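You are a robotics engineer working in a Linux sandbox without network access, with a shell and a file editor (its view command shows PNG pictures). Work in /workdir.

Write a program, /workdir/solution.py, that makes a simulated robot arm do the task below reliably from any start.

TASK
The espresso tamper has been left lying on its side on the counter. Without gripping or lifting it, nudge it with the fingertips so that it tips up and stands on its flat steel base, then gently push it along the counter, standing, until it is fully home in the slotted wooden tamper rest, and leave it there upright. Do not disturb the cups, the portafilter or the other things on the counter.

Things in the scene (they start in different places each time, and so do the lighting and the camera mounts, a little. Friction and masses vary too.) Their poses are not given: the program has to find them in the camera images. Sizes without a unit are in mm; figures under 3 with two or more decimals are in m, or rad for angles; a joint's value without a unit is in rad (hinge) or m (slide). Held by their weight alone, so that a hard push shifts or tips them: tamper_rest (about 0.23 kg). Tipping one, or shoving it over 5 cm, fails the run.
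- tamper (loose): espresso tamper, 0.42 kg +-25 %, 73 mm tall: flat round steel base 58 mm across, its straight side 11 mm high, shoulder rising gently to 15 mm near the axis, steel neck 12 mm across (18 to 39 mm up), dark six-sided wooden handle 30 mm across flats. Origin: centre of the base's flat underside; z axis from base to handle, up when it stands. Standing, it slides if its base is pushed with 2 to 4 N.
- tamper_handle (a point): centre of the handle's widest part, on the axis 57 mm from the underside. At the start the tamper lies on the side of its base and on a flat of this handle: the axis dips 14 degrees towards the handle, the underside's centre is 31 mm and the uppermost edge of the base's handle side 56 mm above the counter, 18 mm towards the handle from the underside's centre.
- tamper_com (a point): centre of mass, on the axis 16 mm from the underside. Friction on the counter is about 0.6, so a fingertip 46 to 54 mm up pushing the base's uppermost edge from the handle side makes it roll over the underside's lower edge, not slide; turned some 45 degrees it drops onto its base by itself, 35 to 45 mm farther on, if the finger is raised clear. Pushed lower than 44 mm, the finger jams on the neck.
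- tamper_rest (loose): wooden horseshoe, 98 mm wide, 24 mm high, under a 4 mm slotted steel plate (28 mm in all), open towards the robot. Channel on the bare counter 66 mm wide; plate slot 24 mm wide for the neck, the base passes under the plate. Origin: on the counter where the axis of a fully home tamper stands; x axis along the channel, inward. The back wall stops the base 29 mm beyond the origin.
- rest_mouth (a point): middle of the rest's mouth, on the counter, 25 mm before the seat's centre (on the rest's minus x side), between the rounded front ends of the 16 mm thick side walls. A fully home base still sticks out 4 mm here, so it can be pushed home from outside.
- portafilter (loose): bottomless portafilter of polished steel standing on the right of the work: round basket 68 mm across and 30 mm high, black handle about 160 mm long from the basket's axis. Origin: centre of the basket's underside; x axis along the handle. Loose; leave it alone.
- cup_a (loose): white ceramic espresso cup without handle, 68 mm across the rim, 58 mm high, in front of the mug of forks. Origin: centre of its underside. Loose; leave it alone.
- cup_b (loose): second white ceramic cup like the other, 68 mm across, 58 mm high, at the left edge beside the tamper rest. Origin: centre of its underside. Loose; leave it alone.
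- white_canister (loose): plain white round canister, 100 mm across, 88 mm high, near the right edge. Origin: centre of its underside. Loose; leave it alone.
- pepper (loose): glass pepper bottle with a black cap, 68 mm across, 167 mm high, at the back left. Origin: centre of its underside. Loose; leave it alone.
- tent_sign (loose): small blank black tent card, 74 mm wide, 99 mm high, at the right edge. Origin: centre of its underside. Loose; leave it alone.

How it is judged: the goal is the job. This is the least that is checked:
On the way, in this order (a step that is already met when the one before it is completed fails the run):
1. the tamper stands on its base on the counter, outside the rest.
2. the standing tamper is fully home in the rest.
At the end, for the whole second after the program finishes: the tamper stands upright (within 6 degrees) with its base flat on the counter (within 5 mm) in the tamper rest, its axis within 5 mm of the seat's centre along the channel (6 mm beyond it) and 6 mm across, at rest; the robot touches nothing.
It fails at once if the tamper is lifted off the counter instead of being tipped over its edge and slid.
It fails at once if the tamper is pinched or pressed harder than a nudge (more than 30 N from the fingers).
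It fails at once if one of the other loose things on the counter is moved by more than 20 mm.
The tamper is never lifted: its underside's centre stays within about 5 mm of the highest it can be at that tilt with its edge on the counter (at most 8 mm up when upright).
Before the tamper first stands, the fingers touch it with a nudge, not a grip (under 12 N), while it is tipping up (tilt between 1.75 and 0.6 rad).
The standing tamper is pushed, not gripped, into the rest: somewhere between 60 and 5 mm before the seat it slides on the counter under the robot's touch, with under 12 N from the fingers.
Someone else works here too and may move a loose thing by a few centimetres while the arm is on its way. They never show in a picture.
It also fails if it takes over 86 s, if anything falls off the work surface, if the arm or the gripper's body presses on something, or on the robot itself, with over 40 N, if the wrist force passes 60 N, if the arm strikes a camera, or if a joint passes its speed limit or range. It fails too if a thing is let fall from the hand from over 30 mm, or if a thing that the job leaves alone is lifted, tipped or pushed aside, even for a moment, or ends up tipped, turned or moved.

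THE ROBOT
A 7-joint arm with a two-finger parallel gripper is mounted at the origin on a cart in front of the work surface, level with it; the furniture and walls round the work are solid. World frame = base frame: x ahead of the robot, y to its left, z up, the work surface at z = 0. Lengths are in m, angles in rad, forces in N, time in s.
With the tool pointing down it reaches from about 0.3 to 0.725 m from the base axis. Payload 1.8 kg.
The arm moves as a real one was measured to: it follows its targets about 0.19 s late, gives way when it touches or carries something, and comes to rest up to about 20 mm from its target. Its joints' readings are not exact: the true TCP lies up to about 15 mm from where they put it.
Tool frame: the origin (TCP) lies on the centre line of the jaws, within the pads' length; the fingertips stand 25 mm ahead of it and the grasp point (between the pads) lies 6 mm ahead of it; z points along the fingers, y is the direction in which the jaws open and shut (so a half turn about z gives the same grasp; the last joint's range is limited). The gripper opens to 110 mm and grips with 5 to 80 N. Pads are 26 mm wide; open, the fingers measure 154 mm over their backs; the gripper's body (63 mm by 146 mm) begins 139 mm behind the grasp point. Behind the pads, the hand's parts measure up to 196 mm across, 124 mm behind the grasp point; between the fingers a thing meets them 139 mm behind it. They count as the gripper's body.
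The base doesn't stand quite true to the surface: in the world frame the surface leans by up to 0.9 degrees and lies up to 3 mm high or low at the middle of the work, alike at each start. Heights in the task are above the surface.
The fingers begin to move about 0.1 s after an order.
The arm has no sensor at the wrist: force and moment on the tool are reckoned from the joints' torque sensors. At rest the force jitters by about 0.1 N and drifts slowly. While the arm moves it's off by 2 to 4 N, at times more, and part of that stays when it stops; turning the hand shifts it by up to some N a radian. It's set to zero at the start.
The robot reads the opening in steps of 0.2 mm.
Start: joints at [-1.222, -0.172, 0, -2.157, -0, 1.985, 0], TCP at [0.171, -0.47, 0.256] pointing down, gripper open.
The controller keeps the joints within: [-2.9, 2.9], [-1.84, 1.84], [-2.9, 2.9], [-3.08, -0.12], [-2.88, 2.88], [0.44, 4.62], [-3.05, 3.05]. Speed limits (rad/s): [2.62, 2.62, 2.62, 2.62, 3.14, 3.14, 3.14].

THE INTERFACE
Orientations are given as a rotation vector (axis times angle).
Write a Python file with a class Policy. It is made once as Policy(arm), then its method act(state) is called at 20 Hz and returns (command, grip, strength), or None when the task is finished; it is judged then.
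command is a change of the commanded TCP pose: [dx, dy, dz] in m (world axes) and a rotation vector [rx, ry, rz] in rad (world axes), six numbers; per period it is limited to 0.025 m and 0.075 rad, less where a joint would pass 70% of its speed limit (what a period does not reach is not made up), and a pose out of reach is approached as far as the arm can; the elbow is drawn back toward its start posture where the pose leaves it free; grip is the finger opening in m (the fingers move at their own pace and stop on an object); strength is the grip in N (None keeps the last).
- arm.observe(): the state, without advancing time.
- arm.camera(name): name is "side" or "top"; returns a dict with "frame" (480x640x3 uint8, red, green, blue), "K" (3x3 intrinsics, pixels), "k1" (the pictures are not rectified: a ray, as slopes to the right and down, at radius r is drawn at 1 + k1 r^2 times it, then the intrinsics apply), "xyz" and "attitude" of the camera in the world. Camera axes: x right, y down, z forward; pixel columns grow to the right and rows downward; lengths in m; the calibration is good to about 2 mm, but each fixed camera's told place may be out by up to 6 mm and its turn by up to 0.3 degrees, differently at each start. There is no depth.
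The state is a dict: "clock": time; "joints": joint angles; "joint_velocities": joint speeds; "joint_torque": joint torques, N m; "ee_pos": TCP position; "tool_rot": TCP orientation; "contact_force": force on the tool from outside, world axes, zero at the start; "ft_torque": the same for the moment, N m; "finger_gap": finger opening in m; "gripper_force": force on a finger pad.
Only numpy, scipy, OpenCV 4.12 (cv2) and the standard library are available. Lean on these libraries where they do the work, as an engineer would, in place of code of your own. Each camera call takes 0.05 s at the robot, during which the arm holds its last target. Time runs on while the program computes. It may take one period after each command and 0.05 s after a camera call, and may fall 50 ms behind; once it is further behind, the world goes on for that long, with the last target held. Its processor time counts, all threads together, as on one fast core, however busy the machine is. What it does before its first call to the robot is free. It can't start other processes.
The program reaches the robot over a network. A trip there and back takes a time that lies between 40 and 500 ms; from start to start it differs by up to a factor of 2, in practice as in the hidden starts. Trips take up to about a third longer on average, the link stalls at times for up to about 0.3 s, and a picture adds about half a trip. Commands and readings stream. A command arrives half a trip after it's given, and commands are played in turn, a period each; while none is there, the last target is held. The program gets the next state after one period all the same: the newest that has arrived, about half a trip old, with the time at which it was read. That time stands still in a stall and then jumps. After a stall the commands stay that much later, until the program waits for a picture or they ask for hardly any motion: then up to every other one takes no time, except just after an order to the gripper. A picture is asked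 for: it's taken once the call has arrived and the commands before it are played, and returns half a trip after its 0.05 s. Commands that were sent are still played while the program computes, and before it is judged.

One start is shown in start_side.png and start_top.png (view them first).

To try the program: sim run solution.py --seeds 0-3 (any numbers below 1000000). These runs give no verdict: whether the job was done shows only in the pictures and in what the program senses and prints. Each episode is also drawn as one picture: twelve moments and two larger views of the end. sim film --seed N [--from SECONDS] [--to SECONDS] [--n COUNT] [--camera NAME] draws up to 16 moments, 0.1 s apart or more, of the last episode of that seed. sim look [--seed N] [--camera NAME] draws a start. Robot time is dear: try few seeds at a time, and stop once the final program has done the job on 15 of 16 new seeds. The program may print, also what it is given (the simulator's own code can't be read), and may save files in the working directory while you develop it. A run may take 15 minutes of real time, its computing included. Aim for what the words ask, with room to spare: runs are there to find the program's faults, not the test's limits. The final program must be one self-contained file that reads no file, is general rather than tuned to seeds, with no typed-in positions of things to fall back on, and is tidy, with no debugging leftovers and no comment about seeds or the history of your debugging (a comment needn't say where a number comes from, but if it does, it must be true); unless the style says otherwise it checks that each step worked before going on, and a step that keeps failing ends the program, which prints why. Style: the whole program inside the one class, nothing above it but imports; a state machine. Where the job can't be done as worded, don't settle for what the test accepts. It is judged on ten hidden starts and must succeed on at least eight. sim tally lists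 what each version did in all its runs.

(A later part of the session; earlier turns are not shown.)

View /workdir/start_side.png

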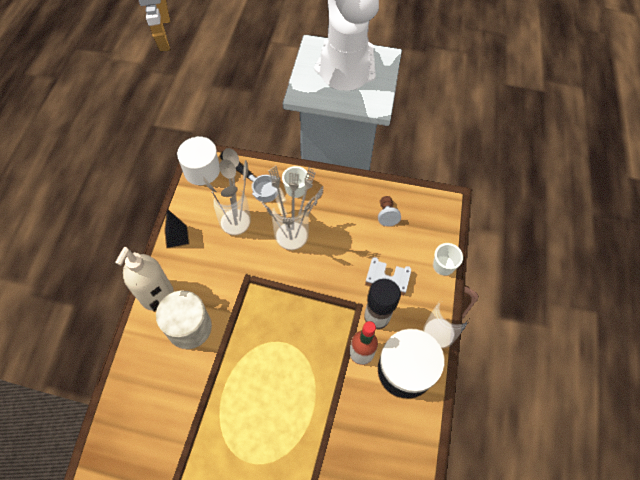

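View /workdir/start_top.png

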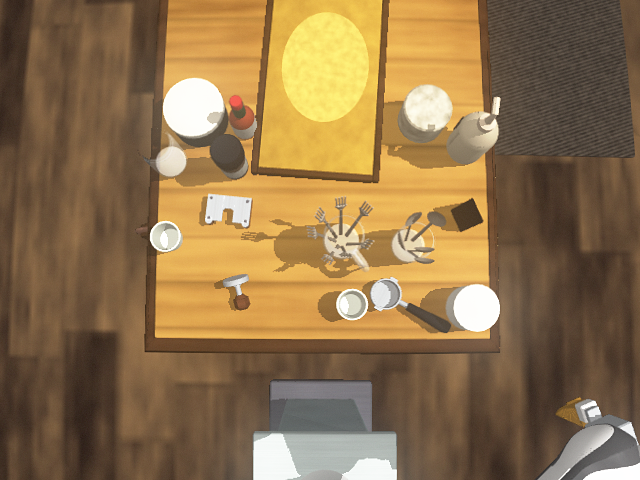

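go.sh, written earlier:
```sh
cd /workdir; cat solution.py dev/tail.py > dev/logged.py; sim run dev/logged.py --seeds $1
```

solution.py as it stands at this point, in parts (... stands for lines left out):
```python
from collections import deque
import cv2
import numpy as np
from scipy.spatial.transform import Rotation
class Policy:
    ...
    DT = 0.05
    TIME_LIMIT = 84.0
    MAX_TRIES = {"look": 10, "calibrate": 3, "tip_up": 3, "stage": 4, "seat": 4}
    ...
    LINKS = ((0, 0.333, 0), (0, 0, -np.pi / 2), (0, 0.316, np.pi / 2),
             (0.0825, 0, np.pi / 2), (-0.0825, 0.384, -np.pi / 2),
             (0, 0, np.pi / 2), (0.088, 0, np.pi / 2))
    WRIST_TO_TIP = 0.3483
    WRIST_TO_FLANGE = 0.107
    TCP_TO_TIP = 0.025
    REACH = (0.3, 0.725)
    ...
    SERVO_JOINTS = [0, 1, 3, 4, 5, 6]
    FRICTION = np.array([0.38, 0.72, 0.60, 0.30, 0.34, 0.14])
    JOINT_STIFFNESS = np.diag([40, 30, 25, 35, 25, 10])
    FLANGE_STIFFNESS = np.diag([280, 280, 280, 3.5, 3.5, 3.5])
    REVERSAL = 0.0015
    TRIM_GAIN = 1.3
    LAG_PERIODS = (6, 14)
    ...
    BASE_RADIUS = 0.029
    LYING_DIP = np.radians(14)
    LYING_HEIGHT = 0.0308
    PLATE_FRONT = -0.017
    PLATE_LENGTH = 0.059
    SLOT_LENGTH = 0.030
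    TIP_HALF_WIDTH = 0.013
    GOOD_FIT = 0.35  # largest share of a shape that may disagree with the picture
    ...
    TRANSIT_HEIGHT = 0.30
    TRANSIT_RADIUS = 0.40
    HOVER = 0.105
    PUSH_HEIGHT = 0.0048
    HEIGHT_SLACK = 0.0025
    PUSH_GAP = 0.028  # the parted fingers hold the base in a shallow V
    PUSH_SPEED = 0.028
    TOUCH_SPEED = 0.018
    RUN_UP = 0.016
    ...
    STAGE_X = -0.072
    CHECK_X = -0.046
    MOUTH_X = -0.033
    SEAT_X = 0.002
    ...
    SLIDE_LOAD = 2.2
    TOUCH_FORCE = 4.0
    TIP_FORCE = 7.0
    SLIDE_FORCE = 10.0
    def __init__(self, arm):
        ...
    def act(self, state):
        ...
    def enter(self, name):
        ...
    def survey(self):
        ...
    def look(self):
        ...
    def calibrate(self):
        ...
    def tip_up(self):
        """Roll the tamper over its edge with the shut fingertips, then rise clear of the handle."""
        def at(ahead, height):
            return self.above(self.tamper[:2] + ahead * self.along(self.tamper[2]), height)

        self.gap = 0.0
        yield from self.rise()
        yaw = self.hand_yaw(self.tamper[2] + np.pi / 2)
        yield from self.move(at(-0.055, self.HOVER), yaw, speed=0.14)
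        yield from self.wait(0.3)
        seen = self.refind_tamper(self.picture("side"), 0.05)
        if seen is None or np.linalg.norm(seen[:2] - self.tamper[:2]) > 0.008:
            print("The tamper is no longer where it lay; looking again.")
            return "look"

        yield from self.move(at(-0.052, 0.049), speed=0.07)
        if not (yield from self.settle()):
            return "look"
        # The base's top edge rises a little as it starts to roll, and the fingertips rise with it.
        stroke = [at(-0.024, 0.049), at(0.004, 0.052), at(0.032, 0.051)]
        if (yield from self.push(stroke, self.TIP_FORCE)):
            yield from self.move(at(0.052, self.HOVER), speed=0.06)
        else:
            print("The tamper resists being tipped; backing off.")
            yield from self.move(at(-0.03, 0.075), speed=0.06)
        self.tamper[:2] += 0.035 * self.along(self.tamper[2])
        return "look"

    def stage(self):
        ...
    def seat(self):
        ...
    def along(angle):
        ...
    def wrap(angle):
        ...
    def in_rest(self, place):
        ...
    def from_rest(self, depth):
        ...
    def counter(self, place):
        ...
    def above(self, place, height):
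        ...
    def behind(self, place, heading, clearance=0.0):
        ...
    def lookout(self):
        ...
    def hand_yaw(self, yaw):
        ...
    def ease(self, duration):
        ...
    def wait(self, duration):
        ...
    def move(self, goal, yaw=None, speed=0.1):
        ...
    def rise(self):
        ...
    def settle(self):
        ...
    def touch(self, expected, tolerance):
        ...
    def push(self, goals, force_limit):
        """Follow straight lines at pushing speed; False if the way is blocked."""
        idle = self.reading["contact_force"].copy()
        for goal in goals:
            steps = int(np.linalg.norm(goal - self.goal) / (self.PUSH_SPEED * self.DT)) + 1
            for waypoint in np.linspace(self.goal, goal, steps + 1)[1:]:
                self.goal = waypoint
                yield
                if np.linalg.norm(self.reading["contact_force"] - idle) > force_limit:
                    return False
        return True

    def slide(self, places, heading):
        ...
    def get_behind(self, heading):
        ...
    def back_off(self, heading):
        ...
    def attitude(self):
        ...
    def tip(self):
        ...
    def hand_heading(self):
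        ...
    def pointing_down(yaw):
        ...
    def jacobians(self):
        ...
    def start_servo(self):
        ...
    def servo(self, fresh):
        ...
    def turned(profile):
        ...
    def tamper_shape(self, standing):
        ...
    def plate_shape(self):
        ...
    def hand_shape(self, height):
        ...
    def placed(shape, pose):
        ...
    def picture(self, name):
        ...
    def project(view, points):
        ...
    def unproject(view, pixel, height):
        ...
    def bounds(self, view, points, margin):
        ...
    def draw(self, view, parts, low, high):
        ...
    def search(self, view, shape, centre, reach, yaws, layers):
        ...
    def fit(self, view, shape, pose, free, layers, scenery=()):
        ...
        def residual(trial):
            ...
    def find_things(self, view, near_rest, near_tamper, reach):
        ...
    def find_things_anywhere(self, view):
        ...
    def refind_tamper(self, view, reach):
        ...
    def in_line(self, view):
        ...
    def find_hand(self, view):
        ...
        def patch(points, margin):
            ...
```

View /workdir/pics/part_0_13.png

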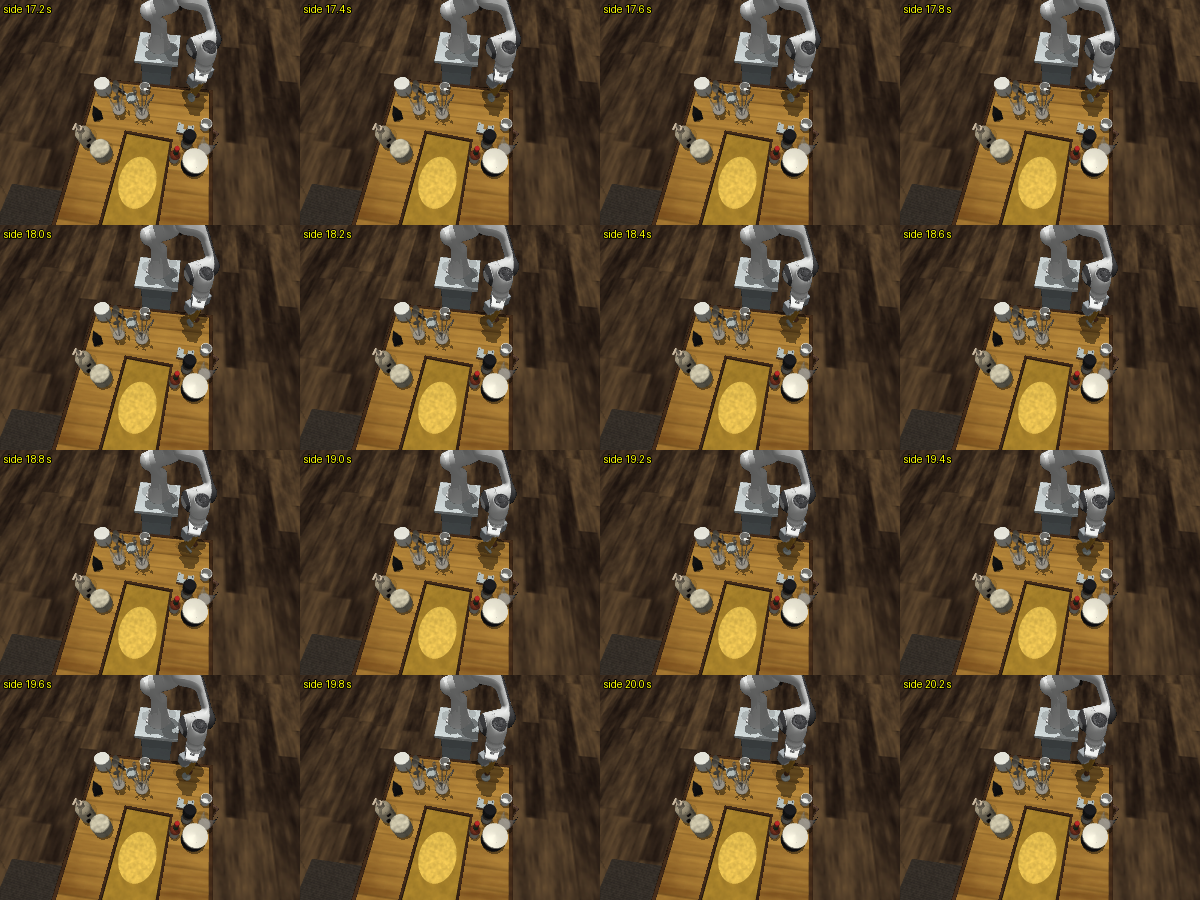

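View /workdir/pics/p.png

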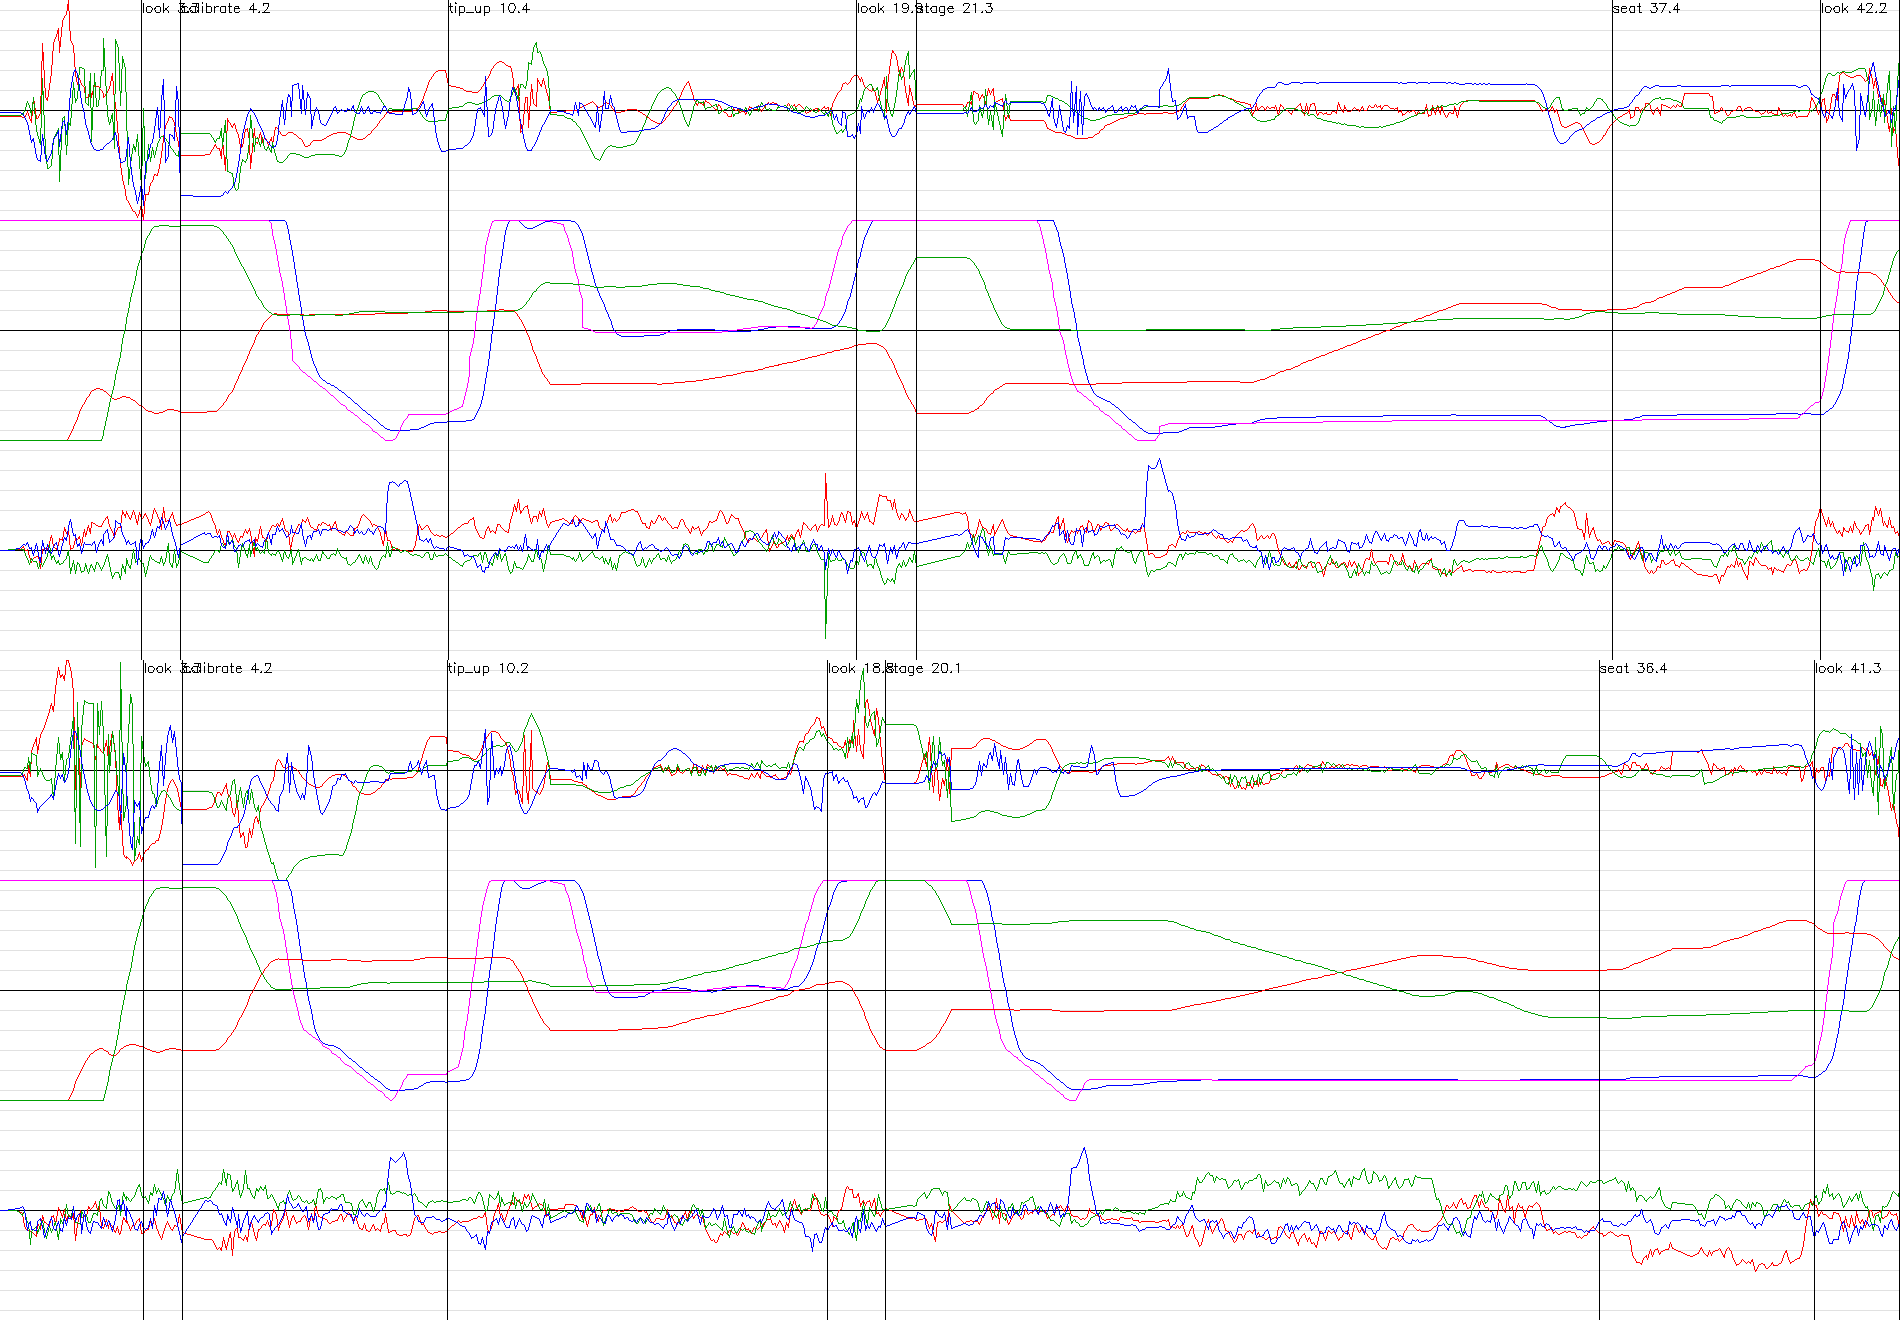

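```bash
cd /workdir; sim run solution.py --seeds 100-107
```

```text
seed 100: ran (47.4 s, 0.36 s of it while the program computed)
  peaks (forces smoothed over 0.04 s; joint_speed as a share of its limit): {'wrist_N': 6.81, 'joint_speed': 0.39}
  printed:
    The tamper stands in its rest, +0.9 mm along and +1.0 mm across from the seat's centre.
seed 101: ran (48.03 s, 0.38 s of it while the program computed)
  peaks (forces smoothed over 0.04 s; joint_speed as a share of its limit): {'wrist_N': 7.7, 'joint_speed': 0.4}
  printed:
    The tamper stands in its rest, +0.6 mm along and +0.9 mm across from the seat's centre.
seed 102: ran (46.21 s, 0.41 s of it while the program computed)
  peaks (forces smoothed over 0.04 s; joint_speed as a share of its limit): {'wrist_N': 7.82, 'joint_speed': 0.34}; upsets: ['tamper was moved 26 mm at 2.9 s']
  printed:
    The tamper stands in its rest, +0.5 mm along and +0.8 mm across from the seat's centre.
seed 103: ran (50.76 s, 0.38 s of it while the program computed)
  peaks (forces smoothed over 0.04 s; joint_speed as a share of its limit): {'wrist_N': 7.72, 'joint_speed': 0.46}; upsets: ['tamper was moved 18 mm at 3.1 s']
  printed:
    The tamper stands in its rest, +0.7 mm along and +2.3 mm across from the seat's centre.
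seed 104: ran (50.06 s, 0.4 s of it while the program computed)
  peaks (forces smoothed over 0.04 s; joint_speed as a share of its limit): {'wrist_N': 9.06, 'joint_speed': 0.36}
  printed:
    The tamper stands in its rest, +0.7 mm along and -0.0 mm across from the seat's centre.
seed 105: ran (53.03 s, 0.41 s of it while the program computed)
  peaks (forces smoothed over 0.04 s; joint_speed as a share of its limit): {'wrist_N': 7.72, 'joint_speed': 0.45}; upsets: ['tamper was moved 29 mm at 4.0 s']
  printed:
    The tamper stands in its rest, +0.7 mm along and +2.1 mm across from the seat's centre.
seed 106: ran (46.9 s, 0.38 s of it while the program computed)
  peaks (forces smoothed over 0.04 s; joint_speed as a share of its limit): {'wrist_N': 7.97, 'joint_speed': 0.34}
  printed:
    The tamper stands in its rest, +0.9 mm along and +2.4 mm across from the seat's centre.
seed 107: ran (48.2 s, 0.38 s of it while the program computed)
  peaks (forces smoothed over 0.04 s; joint_speed as a share of its limit): {'wrist_N': 6.56, 'joint_speed': 0.38}
  printed:
    The tamper stands in its rest, +0.6 mm along and +1.7 mm across from the seat's centre.
seed 100 drawn, picture: /workdir/pics/film_41_100.png
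seed 101 drawn, picture: /workdir/pics/film_41_101.png
seed 102 drawn, picture: /workdir/pics/film_41_102.png
seed 103 drawn, picture: /workdir/pics/film_41_103.png
seed 104 drawn, picture: /workdir/pics/film_41_104.png
seed 105 drawn, picture: /workdir/pics/film_41_105.png
seed 106 drawn, picture: /workdir/pics/film_41_106.png
seed 107 drawn, picture: /workdir/pics/film_41_107.png
8 run
```

```bash
cd /workdir; sim run solution.py --seeds 108-115
```

View /workdir/pics/film_41_105.png

```text
seed 108: ran (48.08 s, 0.42 s of it while the program computed)
  peaks (forces smoothed over 0.04 s; joint_speed as a share of its limit): {'wrist_N': 6.53, 'joint_speed': 0.46}; upsets: ['tamper was moved 27 mm at 3.0 s']
  printed:
    The tamper stands in its rest, +0.8 mm along and +1.9 mm across from the seat's centre.
seed 109: ran (48.68 s, 0.39 s of it while the program computed)
  peaks (forces smoothed over 0.04 s; joint_speed as a share of its limit): {'wrist_N': 7.36, 'joint_speed': 0.46}
  printed:
    The tamper stands in its rest, +0.8 mm along and +2.1 mm across from the seat's centre.
seed 110: ran (49.89 s, 0.39 s of it while the program computed)
  peaks (forces smoothed over 0.04 s; joint_speed as a share of its limit): {'wrist_N': 7.05, 'joint_speed': 0.43}
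  printed:
    The tamper stands in its rest, +0.6 mm along and +1.9 mm across from the seat's centre.
seed 111: ran (47.13 s, 0.41 s of it while the program computed)
  peaks (forces smoothed over 0.04 s; joint_speed as a share of its limit): {'wrist_N': 7.83, 'joint_speed': 0.36}
  printed:
    The tamper stands in its rest, +0.5 mm along and +2.7 mm across from the seat's centre.
seed 112: ran (50.33 s, 0.34 s of it while the program computed)
  peaks (forces smoothed over 0.04 s; joint_speed as a share of its limit): {'wrist_N': 7.93, 'joint_speed': 0.35}
  printed:
    The tamper stands in its rest, +0.3 mm along and +1.8 mm across from the seat's centre.
seed 113: ran (50.91 s, 0.4 s of it while the program computed)
  peaks (forces smoothed over 0.04 s; joint_speed as a share of its limit): {'wrist_N': 6.14, 'joint_speed': 0.45}
  printed:
    The tamper resists being tipped; backing off.
    The tamper stands in its rest, +0.7 mm along and +2.5 mm across from the seat's centre.
seed 114: ran (52.19 s, 0.38 s of it while the program computed)
  peaks (forces smoothed over 0.04 s; joint_speed as a share of its limit): {'wrist_N': 9.05, 'joint_speed': 0.46}
  printed:
    The tamper stands in its rest, +0.7 mm along and +2.9 mm across from the seat's centre.
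seed 115: ran (48.82 s, 0.34 s of it while the program computed)
  peaks (forces smoothed over 0.04 s; joint_speed as a share of its limit): {'wrist_N': 7.68, 'joint_speed': 0.37}
  printed:
    The tamper stands in its rest, +0.6 mm along and +2.1 mm across from the seat's centre.
seed 108 drawn, picture: /workdir/pics/film_49_108.png
seed 109 drawn, picture: /workdir/pics/film_49_109.png
seed 110 drawn, picture: /workdir/pics/film_49_110.png
seed 111 drawn, picture: /workdir/pics/film_49_111.png
seed 112 drawn, picture: /workdir/pics/film_49_112.png
seed 113 drawn, picture: /workdir/pics/film_49_113.png
seed 114 drawn, picture: /workdir/pics/film_49_114.png
seed 115 drawn, picture: /workdir/pics/film_49_115.png
8 run
```

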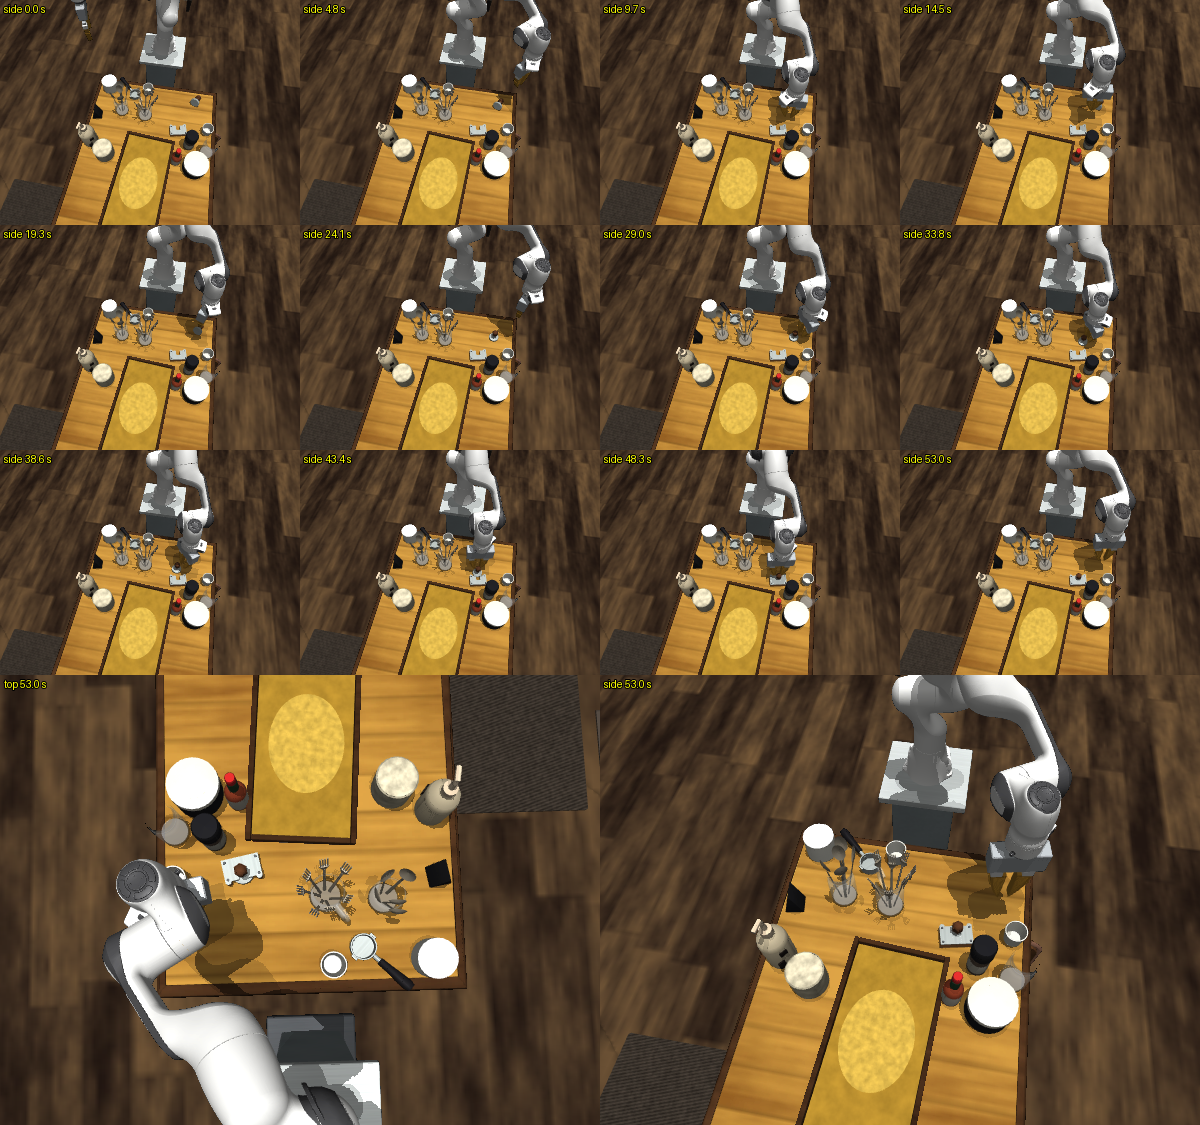

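```bash
cd /workdir; bash dev/go.sh 113 | tee /tmp/o; cd dev; K=$(grep key /tmp/o | awk '{print $2}'); python3 - <<E
import pickle,numpy as np
np.set_printoptions(suppress=True)
L,Q,T=pickle.load(open('../data/r_$K.pkl','rb'))
M=[l for l in L if l['state']=='tip_up']
for l in M[-42:]: print(round(l['clock'],2),(l['goal']*1e3).round(),(l['tip']*1e3).round(),l['contact_force'].round(1))
E
```

```text
seed 113: ran (52.31 s, 0.42 s of it while the program computed)
  peaks (forces smoothed over 0.04 s; joint_speed as a share of its limit): {'wrist_N': 8.48, 'joint_speed': 0.45}
  printed:
    3.2 -> look T [ 479.4  292.6 -597.5] False R [628.  184.7  51.4] in [-142.9  115.4] bias None [0.01, 0.08, 1.19, 0.51, 0.01]
    4.7 -> calibrate T [ 473.6  283.5 -596.2] False R [622.2 175.5  53.7] in [-142.6  115.9] bias None [0.01, 0.1, 1.09, 0.55, 0.01, 0.04]
    12.7 -> tip_up T [ 473.6  283.5 -596.2] False R [622.2 175.5  53.7] in [-142.6  115.9] bias [6.5 2.7] [0.01]
    22.0 -> look T [ 502.5  263.9 -596.2] False R [622.2 175.5  53.7] in [-114.8   94.7] bias [6.5 2.7] [0.03]
    23.7 -> stage T [500.6 262.1   0. ] True R [620.9 175.3  51.6] in [-115.6   92.8] bias [6.5 2.7] [0.01, 0.9, 0.06, 0.06, 0.01, 0.03]
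    40.1 -> seat T [548.9 171.6   0. ] True R [620.9 175.3  51.6] in [-72.   0.] bias [6.5 2.7] [0.02]
    check [-46.    2.6]
    48.6 -> look T [625.8 176.    0. ] True R [623.8 175.9  51.6] in [ 2. -0.] bias [6.5 2.7] [0.03, 0.02]
    The tamper stands in its rest, +0.8 mm along and +1.9 mm across from the seat's centre.
    50.9 -> done T [628.8 186.4   0. ] True R [628.1 184.5  55.9] in [0.8 1.9] bias [6.5 2.7] [0.13, 0.26, 0.06, 0.06, 0.02]
    touches [[543.4, 229.4, 2.9], [479.9, 315.4, 3.0]]
    key 46466
seed 113 drawn, picture: /workdir/pics/film_50_113.png
1 run
19.91 [483. 284.  55.] [474. 290.  54.] [-5.5  0.8  1.3]
19.96 [485. 283.  55.] [475. 289.  55.] [-5.5  0.3  1.8]
20.01 [486. 282.  55.] [477. 288.  55.] [-6.1  0.2  1.6]
20.06 [487. 282.  55.] [478. 288.  55.] [-5.8  0.3  1.3]
20.11 [488. 281.  55.] [479. 287.  55.] [-5.6  0.1  1.4]
20.15 [489. 280.  55.] [480. 286.  55.] [-5.5 -0.3  1.6]
20.21 [490. 279.  55.] [481. 285.  55.] [-5.4 -0.2  1.4]
20.26 [491. 279.  55.] [482. 284.  55.] [-4.6  0.1  0.3]
20.32 [492. 278.  55.] [484. 283.  55.] [-5.5  0.4  0.8]
20.37 [493. 277.  54.] [485. 282.  55.] [-5.7  0.1  1.1]
20.41 [494. 276.  54.] [486. 281.  55.] [-5.4 -0.6  0.7]
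20.46 [496. 276.  54.] [487. 280.  54.] [-5.   0.   0.3]
20.51 [497. 275.  54.] [489. 279.  54.] [-5.   0.3  0.5]
20.56 [498. 274.  54.] [490. 278.  54.] [-4.3  0.3  0.9]
20.62 [499. 273.  54.] [491. 277.  54.] [-3.9  0.1  1.3]
20.66 [500. 273.  54.] [492. 276.  54.] [-3.8  0.1  0.5]
20.71 [501. 272.  54.] [494. 276.  54.] [-4.6  0.   0.2]
20.75 [502. 271.  54.] [495. 275.  54.] [-5.  -0.2 -0.1]
20.81 [503. 270.  54.] [496. 274.  54.] [-5.3  0.2  0.2]
20.85 [504. 270.  54.] [498. 273.  54.] [-5.   0.4  0.5]
20.91 [505. 269.  54.] [499. 272.  54.] [-4.2  0.1 -0.5]
20.96 [507. 268.  54.] [500. 272.  54.] [-3.8 -0.3 -0.3]
21.0 [507. 268.  54.] [501. 271.  54.] [ 0.4 -4.9 -1.8]
21.06 [507. 268.  55.] [503. 270.  54.] [-2.2 -1.  -0.1]
21.1 [508. 268.  57.] [505. 269.  54.] [-2.8 -0.3  0.7]
21.16 [508. 267.  60.] [507. 268.  54.] [-3.5 -0.  -0.3]
21.21 [509. 266.  62.] [508. 267.  54.] [-2.9 -0.4  0.2]
21.27 [510. 266.  66.] [510. 266.  54.] [-3.  -0.6  0.1]
21.32 [511. 265.  69.] [511. 265.  55.] [-3.7 -0.4  0.1]
21.36 [512. 264.  73.] [511. 265.  55.] [-3.5 -0.7  0.1]
21.39 [514. 263.  77.] [512. 265.  56.] [-2.9 -0.7  0.1]
21.46 [515. 263.  81.] [513. 265.  57.] [-3.8  0.3 -1. ]
21.5 [516. 262.  85.] [513. 265.  58.] [-3.3  0.  -0.9]
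21.56 [517. 261.  89.] [515. 264.  61.] [-3.7 -0.5 -0.6]
21.6 [518. 260.  93.] [515. 264.  63.] [-2.6 -0.8 -1.6]
21.66 [520. 259.  96.] [517. 264.  66.] [-3.6 -0.5 -1.4]
21.72 [521. 259.  99.] [519. 263.  71.] [-3.8 -0.3 -1.1]
21.76 [521. 258. 102.] [520. 262.  74.] [-3.3 -0.3 -0.5]
21.81 [522. 258. 105.] [522. 261.  78.] [-2.7 -1.4 -0. ]
21.86 [523. 257. 106.] [522. 260.  82.] [-3.7 -1.4 -0.1]
21.92 [523. 257. 108.] [523. 259.  87.] [-3.8 -0.2  1.3]
21.97 [523. 257. 108.] [524. 259.  92.] [-3.2 -0.6 -0.4]
```

```bash
cd /workdir; python3 - <<'E'
s=open('solution.py').read()
def rep(a,b):
    global s
    assert s.count(a)==1,a
    s=s.replace(a,b)
rep('''            print("The tamper resists being tipped; backing off.")
            yield from self.move(at(-0.03, 0.075), speed=0.06)
''','''            print("The tamper resists being tipped; rising clear.")
''')
rep('''False if the way is blocked."""
        idle = self.reading["contact_force"].copy()
''','''False if the way is blocked.

        A single high reading is no jam: the falling handle taps the fingers' backs.
        """
        idle, last_free = self.reading["contact_force"].copy(), self.reading["clock"]
        strained = set()
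''')
rep('''                if np.linalg.norm(self.reading["contact_force"] - idle) > force_limit:
                    return False
''','''                if np.linalg.norm(self.reading["contact_force"] - idle) < force_limit:
                    strained.clear()
                else:
                    strained.add(self.reading["clock"])
                if len(strained) >= 3:
                    return False
''')
rep('idle, last_free = self.reading["contact_force"].copy(), self.reading["clock"]','idle = self.reading["contact_force"].copy()')
rep("Roll the tamper over its edge with the shut fingertips, then rise clear of the handle.","Roll the tamper over its edge with the shut fingertips, which then rise and let the handle by.")
open('solution.py','w').write(s)
E
sed -n '/def tip_up/,/def stage/p;/def touch/,/def attitude/p' solution.py; awk 'length>120' solution.py; sim run solution.py --seeds 200-207 | grep -v drawn
```

```text
    def tip_up(self):
        """Roll the tamper over its edge with the shut fingertips, which then rise and let the handle by."""
        def at(ahead, height):
            return self.above(self.tamper[:2] + ahead * self.along(self.tamper[2]), height)

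        self.gap = 0.0
        yield from self.rise()
        yaw = self.hand_yaw(self.tamper[2] + np.pi / 2)
        yield from self.move(at(-0.055, self.HOVER), yaw, speed=0.14)
        yield from self.wait(0.3)
        seen = self.refind_tamper(self.picture("side"), 0.05)
        if seen is None or np.linalg.norm(seen[:2] - self.tamper[:2]) > 0.008:
            print("The tamper is no longer where it lay; looking again.")
            return "look"

        yield from self.move(at(-0.052, 0.049), speed=0.07)
        if not (yield from self.settle()):
            return "look"
        # The base's top edge rises a little as it starts to roll, and the fingertips rise with it.
        stroke = [at(-0.024, 0.049), at(0.004, 0.052), at(0.032, 0.051)]
        if (yield from self.push(stroke, self.TIP_FORCE)):
            yield from self.move(at(0.052, self.HOVER), speed=0.06)
        else:
            print("The tamper resists being tipped; rising clear.")
        self.tamper[:2] += 0.035 * self.along(self.tamper[2])
        return "look"

    def stage(self):
    def touch(self, expected, tolerance):
        """Lower the fingertips until they are stopped; False unless that is at the expected height."""
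        forces, heights, clock = [], [], None
        self.feeling = True
        while self.goal[2] > expected - tolerance - 0.015:
            self.goal = self.goal - (0, 0, self.TOUCH_SPEED * self.DT)
            yield
            if self.reading["clock"] == clock:
                continue
            clock = self.reading["clock"]
            forces.append(self.reading["contact_force"][2])
            heights.append(self.tip()[2])
            if (len(forces) > 8 and abs(heights[-1] - heights[-3]) < 0.0006
                    and min(forces[-2:]) - np.percentile(forces, 30) > self.TOUCH_FORCE):
                break
        else:
            raise RuntimeError("the fingertips do not find the counter")
        self.feeling = False
        if abs(heights[-1] - expected) > tolerance:
            print("The fingertips came down on something other than the counter; looking again.")
            return False
        self.touches.append(self.tip())
        return True

    def push(self, goals, force_limit):
        """Follow straight lines at pushing speed; False if the way is blocked.

        A single high reading is no jam: the falling handle taps the fingers' backs.
        """
        idle = self.reading["contact_force"].copy()
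        strained = set()
        for goal in goals:
            steps = int(np.linalg.norm(goal - self.goal) / (self.PUSH_SPEED * self.DT)) + 1
            for waypoint in np.linspace(self.goal, goal, steps + 1)[1:]:
                self.goal = waypoint
                yield
                if np.linalg.norm(self.reading["contact_force"] - idle) < force_limit:
                    strained.clear()
                else:
                    strained.add(self.reading["clock"])
                if len(strained) >= 3:
                    return False
        return True

    def slide(self, places, heading):
        """Close up to the standing tamper and push it through the places; False if it jams."""
        free = yield from self.push([self.behind(self.tamper[:2], heading)], self.SLIDE_FORCE)
        self.load = self.SLIDE_LOAD * self.along(heading)
        free = free and (yield from self.push([self.behind(place, heading) for place in places], self.SLIDE_FORCE))
        self.tamper[:2] = places[-1]
        if free and (yield from self.settle()):
            return True
        print("The tamper resists sliding; backing off.")
        yield from self.back_off(heading)
        return False

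    def get_behind(self, heading):
        """Set the parted fingertips down behind the standing tamper; False if it has moved."""
        self.gap = self.PUSH_GAP
        start = self.behind(self.tamper[:2], heading, self.RUN_UP)
        yield from self.rise()
        yield from self.move(start + (0, 0, self.HOVER), self.hand_yaw(heading), speed=0.14)
        yield from self.wait(0.3)
        if self.in_rest(self.tamper[:2])[0] < self.MOUTH_X:
            seen = self.refind_tamper(self.picture("side"), 0.05)
            if seen is None or np.linalg.norm(seen[:2] - self.tamper[:2]) > 0.006:
                print("The tamper is no longer where it stood; looking again.")
                return False
        yield from self.move(start + (0, 0, 0.014), speed=0.08)
        if not (yield from self.touch(self.counter(start[:2]), 0.007)):
            return False
        yield from self.move(self.behind(self.tamper[:2], heading, self.RUN_UP), speed=0.03)
        return (yield from self.settle())

    def back_off(self, heading):
        yield from self.move(self.goal + np.r_[-0.025 * self.along(heading), 0.008], speed=0.05)

    # ------------------------------------------------------------------- servo

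    def attitude(self):
seed 200: ran (49.73 s, 0.39 s of it while the program computed)
  peaks (forces smoothed over 0.04 s; joint_speed as a share of its limit): {'wrist_N': 7.32, 'joint_speed': 0.37}
  printed:
    The tamper stands in its rest, -0.1 mm along and +1.2 mm across from the seat's centre.
seed 201: ran (49.8 s, 0.36 s of it while the program computed)
  peaks (forces smoothed over 0.04 s; joint_speed as a share of its limit): {'wrist_N': 7.32, 'joint_speed': 0.46}
  printed:
    The tamper stands in its rest, +0.8 mm along and -0.1 mm across from the seat's centre.
seed 202: ran (48.0 s, 0.39 s of it while the program computed)
  peaks (forces smoothed over 0.04 s; joint_speed as a share of its limit): {'wrist_N': 6.48, 'joint_speed': 0.4}
  printed:
    The tamper stands in its rest, +0.6 mm along and +1.4 mm across from the seat's centre.
seed 203: ran (55.48 s, 0.36 s of it while the program computed)
  peaks (forces smoothed over 0.04 s; joint_speed as a share of its limit): {'wrist_N': 10.99, 'joint_speed': 0.47}; upsets: ['tamper was moved 23 mm at 4.3 s']
  printed:
    The tamper stands in its rest, +0.5 mm along and +1.8 mm across from the seat's centre.
seed 204: ran (47.8 s, 0.33 s of it while the program computed)
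  peaks (forces smoothed over 0.04 s; joint_speed as a share of its limit): {'wrist_N': 7.18, 'joint_speed': 0.36}
  printed:
    The tamper stands in its rest, +0.6 mm along and +2.6 mm across from the seat's centre.
seed 205: ran (51.58 s, 0.35 s of it while the program computed)
  peaks (forces smoothed over 0.04 s; joint_speed as a share of its limit): {'wrist_N': 7.46, 'joint_speed': 0.33}; upsets: ['tamper was moved 21 mm at 4.0 s']
  printed:
    The tamper stands in its rest, -0.1 mm along and +4.3 mm across from the seat's centre.
seed 206: ran (47.02 s, 0.38 s of it while the program computed)
  peaks (forces smoothed over 0.04 s; joint_speed as a share of its limit): {'wrist_N': 8.36, 'joint_speed': 0.4}; upsets: ['tamper was moved 22 mm at 4.0 s']
  printed:
    The tamper stands in its rest, +0.6 mm along and +0.3 mm across from the seat's centre.
seed 207: ran (49.64 s, 0.38 s of it while the program computed)
  peaks (forces smoothed over 0.04 s; joint_speed as a share of its limit): {'wrist_N': 8.24, 'joint_speed': 0.45}; upsets: ['tamper was moved 16 mm at 2.7 s']
  printed:
    The tamper stands in its rest, +0.3 mm along and +2.2 mm across from the seat's centre.
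8 run
```

```bash
cd /workdir; sim run solution.py --seeds 208-215 | grep -v drawn; sim tally solution.py | tail -20; ls pics | grep -E '_2[01][0-9]'
```

```text
seed 208: ran (51.09 s, 0.38 s of it while the program computed)
  peaks (forces smoothed over 0.04 s; joint_speed as a share of its limit): {'wrist_N': 9.65, 'joint_speed': 0.47}
  printed:
    The tamper stands in its rest, +0.6 mm along and +0.4 mm across from the seat's centre.
seed 209: ran (48.15 s, 0.4 s of it while the program computed)
  peaks (forces smoothed over 0.04 s; joint_speed as a share of its limit): {'wrist_N': 9.53, 'joint_speed': 0.38}
  printed:
    The tamper stands in its rest, +0.7 mm along and +0.9 mm across from the seat's centre.
seed 210: ran (52.84 s, 0.35 s of it while the program computed)
  peaks (forces smoothed over 0.04 s; joint_speed as a share of its limit): {'wrist_N': 7.89, 'joint_speed': 0.37}; upsets: ['tamper was moved 23 mm at 4.0 s']
  printed:
    The tamper stands in its rest, +0.6 mm along and +1.2 mm across from the seat's centre.
seed 211: ran (52.35 s, 0.35 s of it while the program computed)
  peaks (forces smoothed over 0.04 s; joint_speed as a share of its limit): {'wrist_N': 9.24, 'joint_speed': 0.43}; upsets: ['tamper was moved 22 mm at 4.0 s']
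  printed:
    The tamper stands in its rest, +0.6 mm along and +1.6 mm across from the seat's centre.
seed 212: ran (49.51 s, 0.45 s of it while the program computed)
  peaks (forces smoothed over 0.04 s; joint_speed as a share of its limit): {'wrist_N': 7.58, 'joint_speed': 0.26}
  printed:
    The tamper stands in its rest, +0.9 mm along and +2.0 mm across from the seat's centre.
seed 213: ran (48.37 s, 0.36 s of it while the program computed)
  peaks (forces smoothed over 0.04 s; joint_speed as a share of its limit): {'wrist_N': 6.45, 'joint_speed': 0.46}
  printed:
    The tamper stands in its rest, +0.4 mm along and +1.4 mm across from the seat's centre.
seed 214: ran (51.15 s, 0.41 s of it while the program computed)
  peaks (forces smoothed over 0.04 s; joint_speed as a share of its limit): {'wrist_N': 10.2, 'joint_speed': 0.34}; upsets: ['tamper was moved 24 mm at 3.1 s']
  printed:
    The tamper stands in its rest, +0.9 mm along and +0.9 mm across from the seat's centre.
seed 215: ran (48.18 s, 0.35 s of it while the program computed)
  peaks (forces smoothed over 0.04 s; joint_speed as a share of its limit): {'wrist_N': 6.12, 'joint_speed': 0.46}; upsets: ['tamper was moved 25 mm at 2.8 s']
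  printed:
    The tamper stands in its rest, +0.9 mm along and +2.2 mm across from the seat's centre.
8 run
version 1, dev/dump.py: 8 runs, on seeds 0-7; peak wrist force 0 N, highest fall 0 mm, largest shift of a thing to be left alone 0 mm
version 2, dev/ex1.py: 1 runs, on seeds 0; peak wrist force 11 N, highest fall 0 mm, largest shift of a thing to be left alone 0 mm
version 3, dev/logged.py: 1 runs, on seeds 0; peak wrist force 10 N, highest fall 0 mm, largest shift of a thing to be left alone 0 mm
version 4, dev/over.py: 2 runs, on seeds 1-2; peak wrist force 9 N, highest fall 1 mm, largest shift of a thing to be left alone 0 mm
version 5, dev/logged.py: 6 runs, on seeds 3-8; peak wrist force 9 N, highest fall 0 mm, largest shift of a thing to be left alone 0 mm
version 6, dev/logged.py: 4 runs, on seeds 4,6-8; peak wrist force 8 N, highest fall 0 mm, largest shift of a thing to be left alone 0 mm
version 7, dev/logged.py: 6 runs, on seeds 6,8-12; peak wrist force 9 N, highest fall 1 mm, largest shift of a thing to be left alone 0 mm
version 8, dev/yaws.py: 1 runs, on seeds 5; peak wrist force 7 N, highest fall 0 mm, largest shift of a thing to be left alone 0 mm
version 9, dev/logged.py: 4 runs, on seeds 8-9,12-13; peak wrist force 9 N, highest fall 1 mm, largest shift of a thing to be left alone 0 mm
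version 10, solution.py: 16 runs, on seeds 100-115; peak wrist force 9 N, highest fall 4 mm, largest shift of a thing to be left alone 0 mm
version 11, dev/logged.py: 1 runs, on seeds 113; peak wrist force 8 N, highest fall 0 mm, largest shift of a thing to be left alone 0 mm
version 12, solution.py as it stands: 16 runs, on seeds 200-215; peak wrist force 11 N, highest fall 1 mm, largest shift of a thing to be left alone 0 mm
film_58_200.png
film_58_201.png
film_58_202.png
film_58_203.png
film_58_204.png
film_58_205.png
film_58_206.png
film_58_207.png
film_66_208.png
film_66_209.png
film_66_210.png
film_66_211.png
film_66_212.png
film_66_213.png
film_66_214.png
film_66_215.png
```

```bash
cd /workdir; python3 - <<'E'
import cv2,glob,numpy as np
I=[]
for f in sorted(glob.glob('pics/film_*_2[01][0-9].png')):
    a=cv2.imread(f);t=cv2.resize(a[815:935,165:285],None,fx=2,fy=2,interpolation=2);s=cv2.resize(a[880:1000,910:1030],None,fx=2,fy=2,interpolation=2)
    cv2.putText(t,f[-7:-4],(3,15),0,.5,(0,255,0));I.append(np.hstack([t,s]))
cv2.imwrite('pics/ends.png',np.vstack([np.hstack(I[i:i+4]) for i in range(0,16,4)]))
E
grep -n -i -E 'seed|open\(|debug' solution.py; head -8 solution.py; rm -rf __pycache__
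```

View /workdir/pics/ends.png

```text
from collections import deque

import cv2
import numpy as np
from scipy.spatial.transform import Rotation


class Policy:
```

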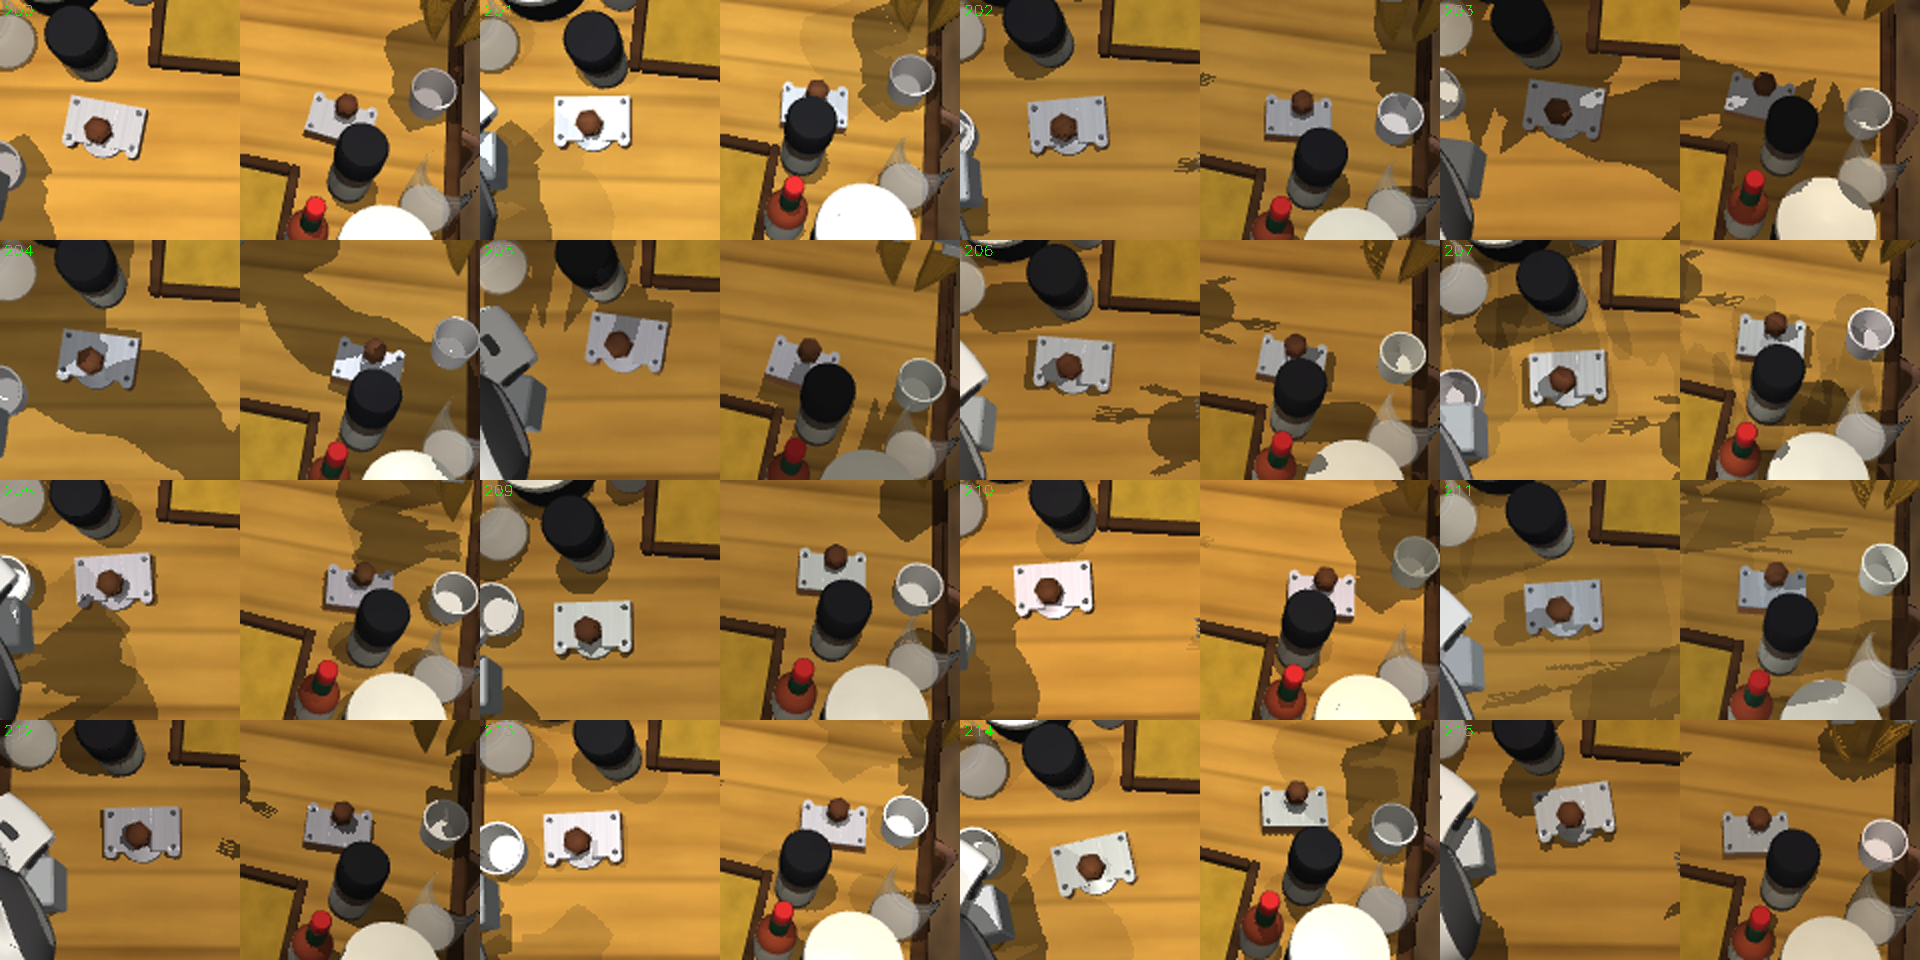

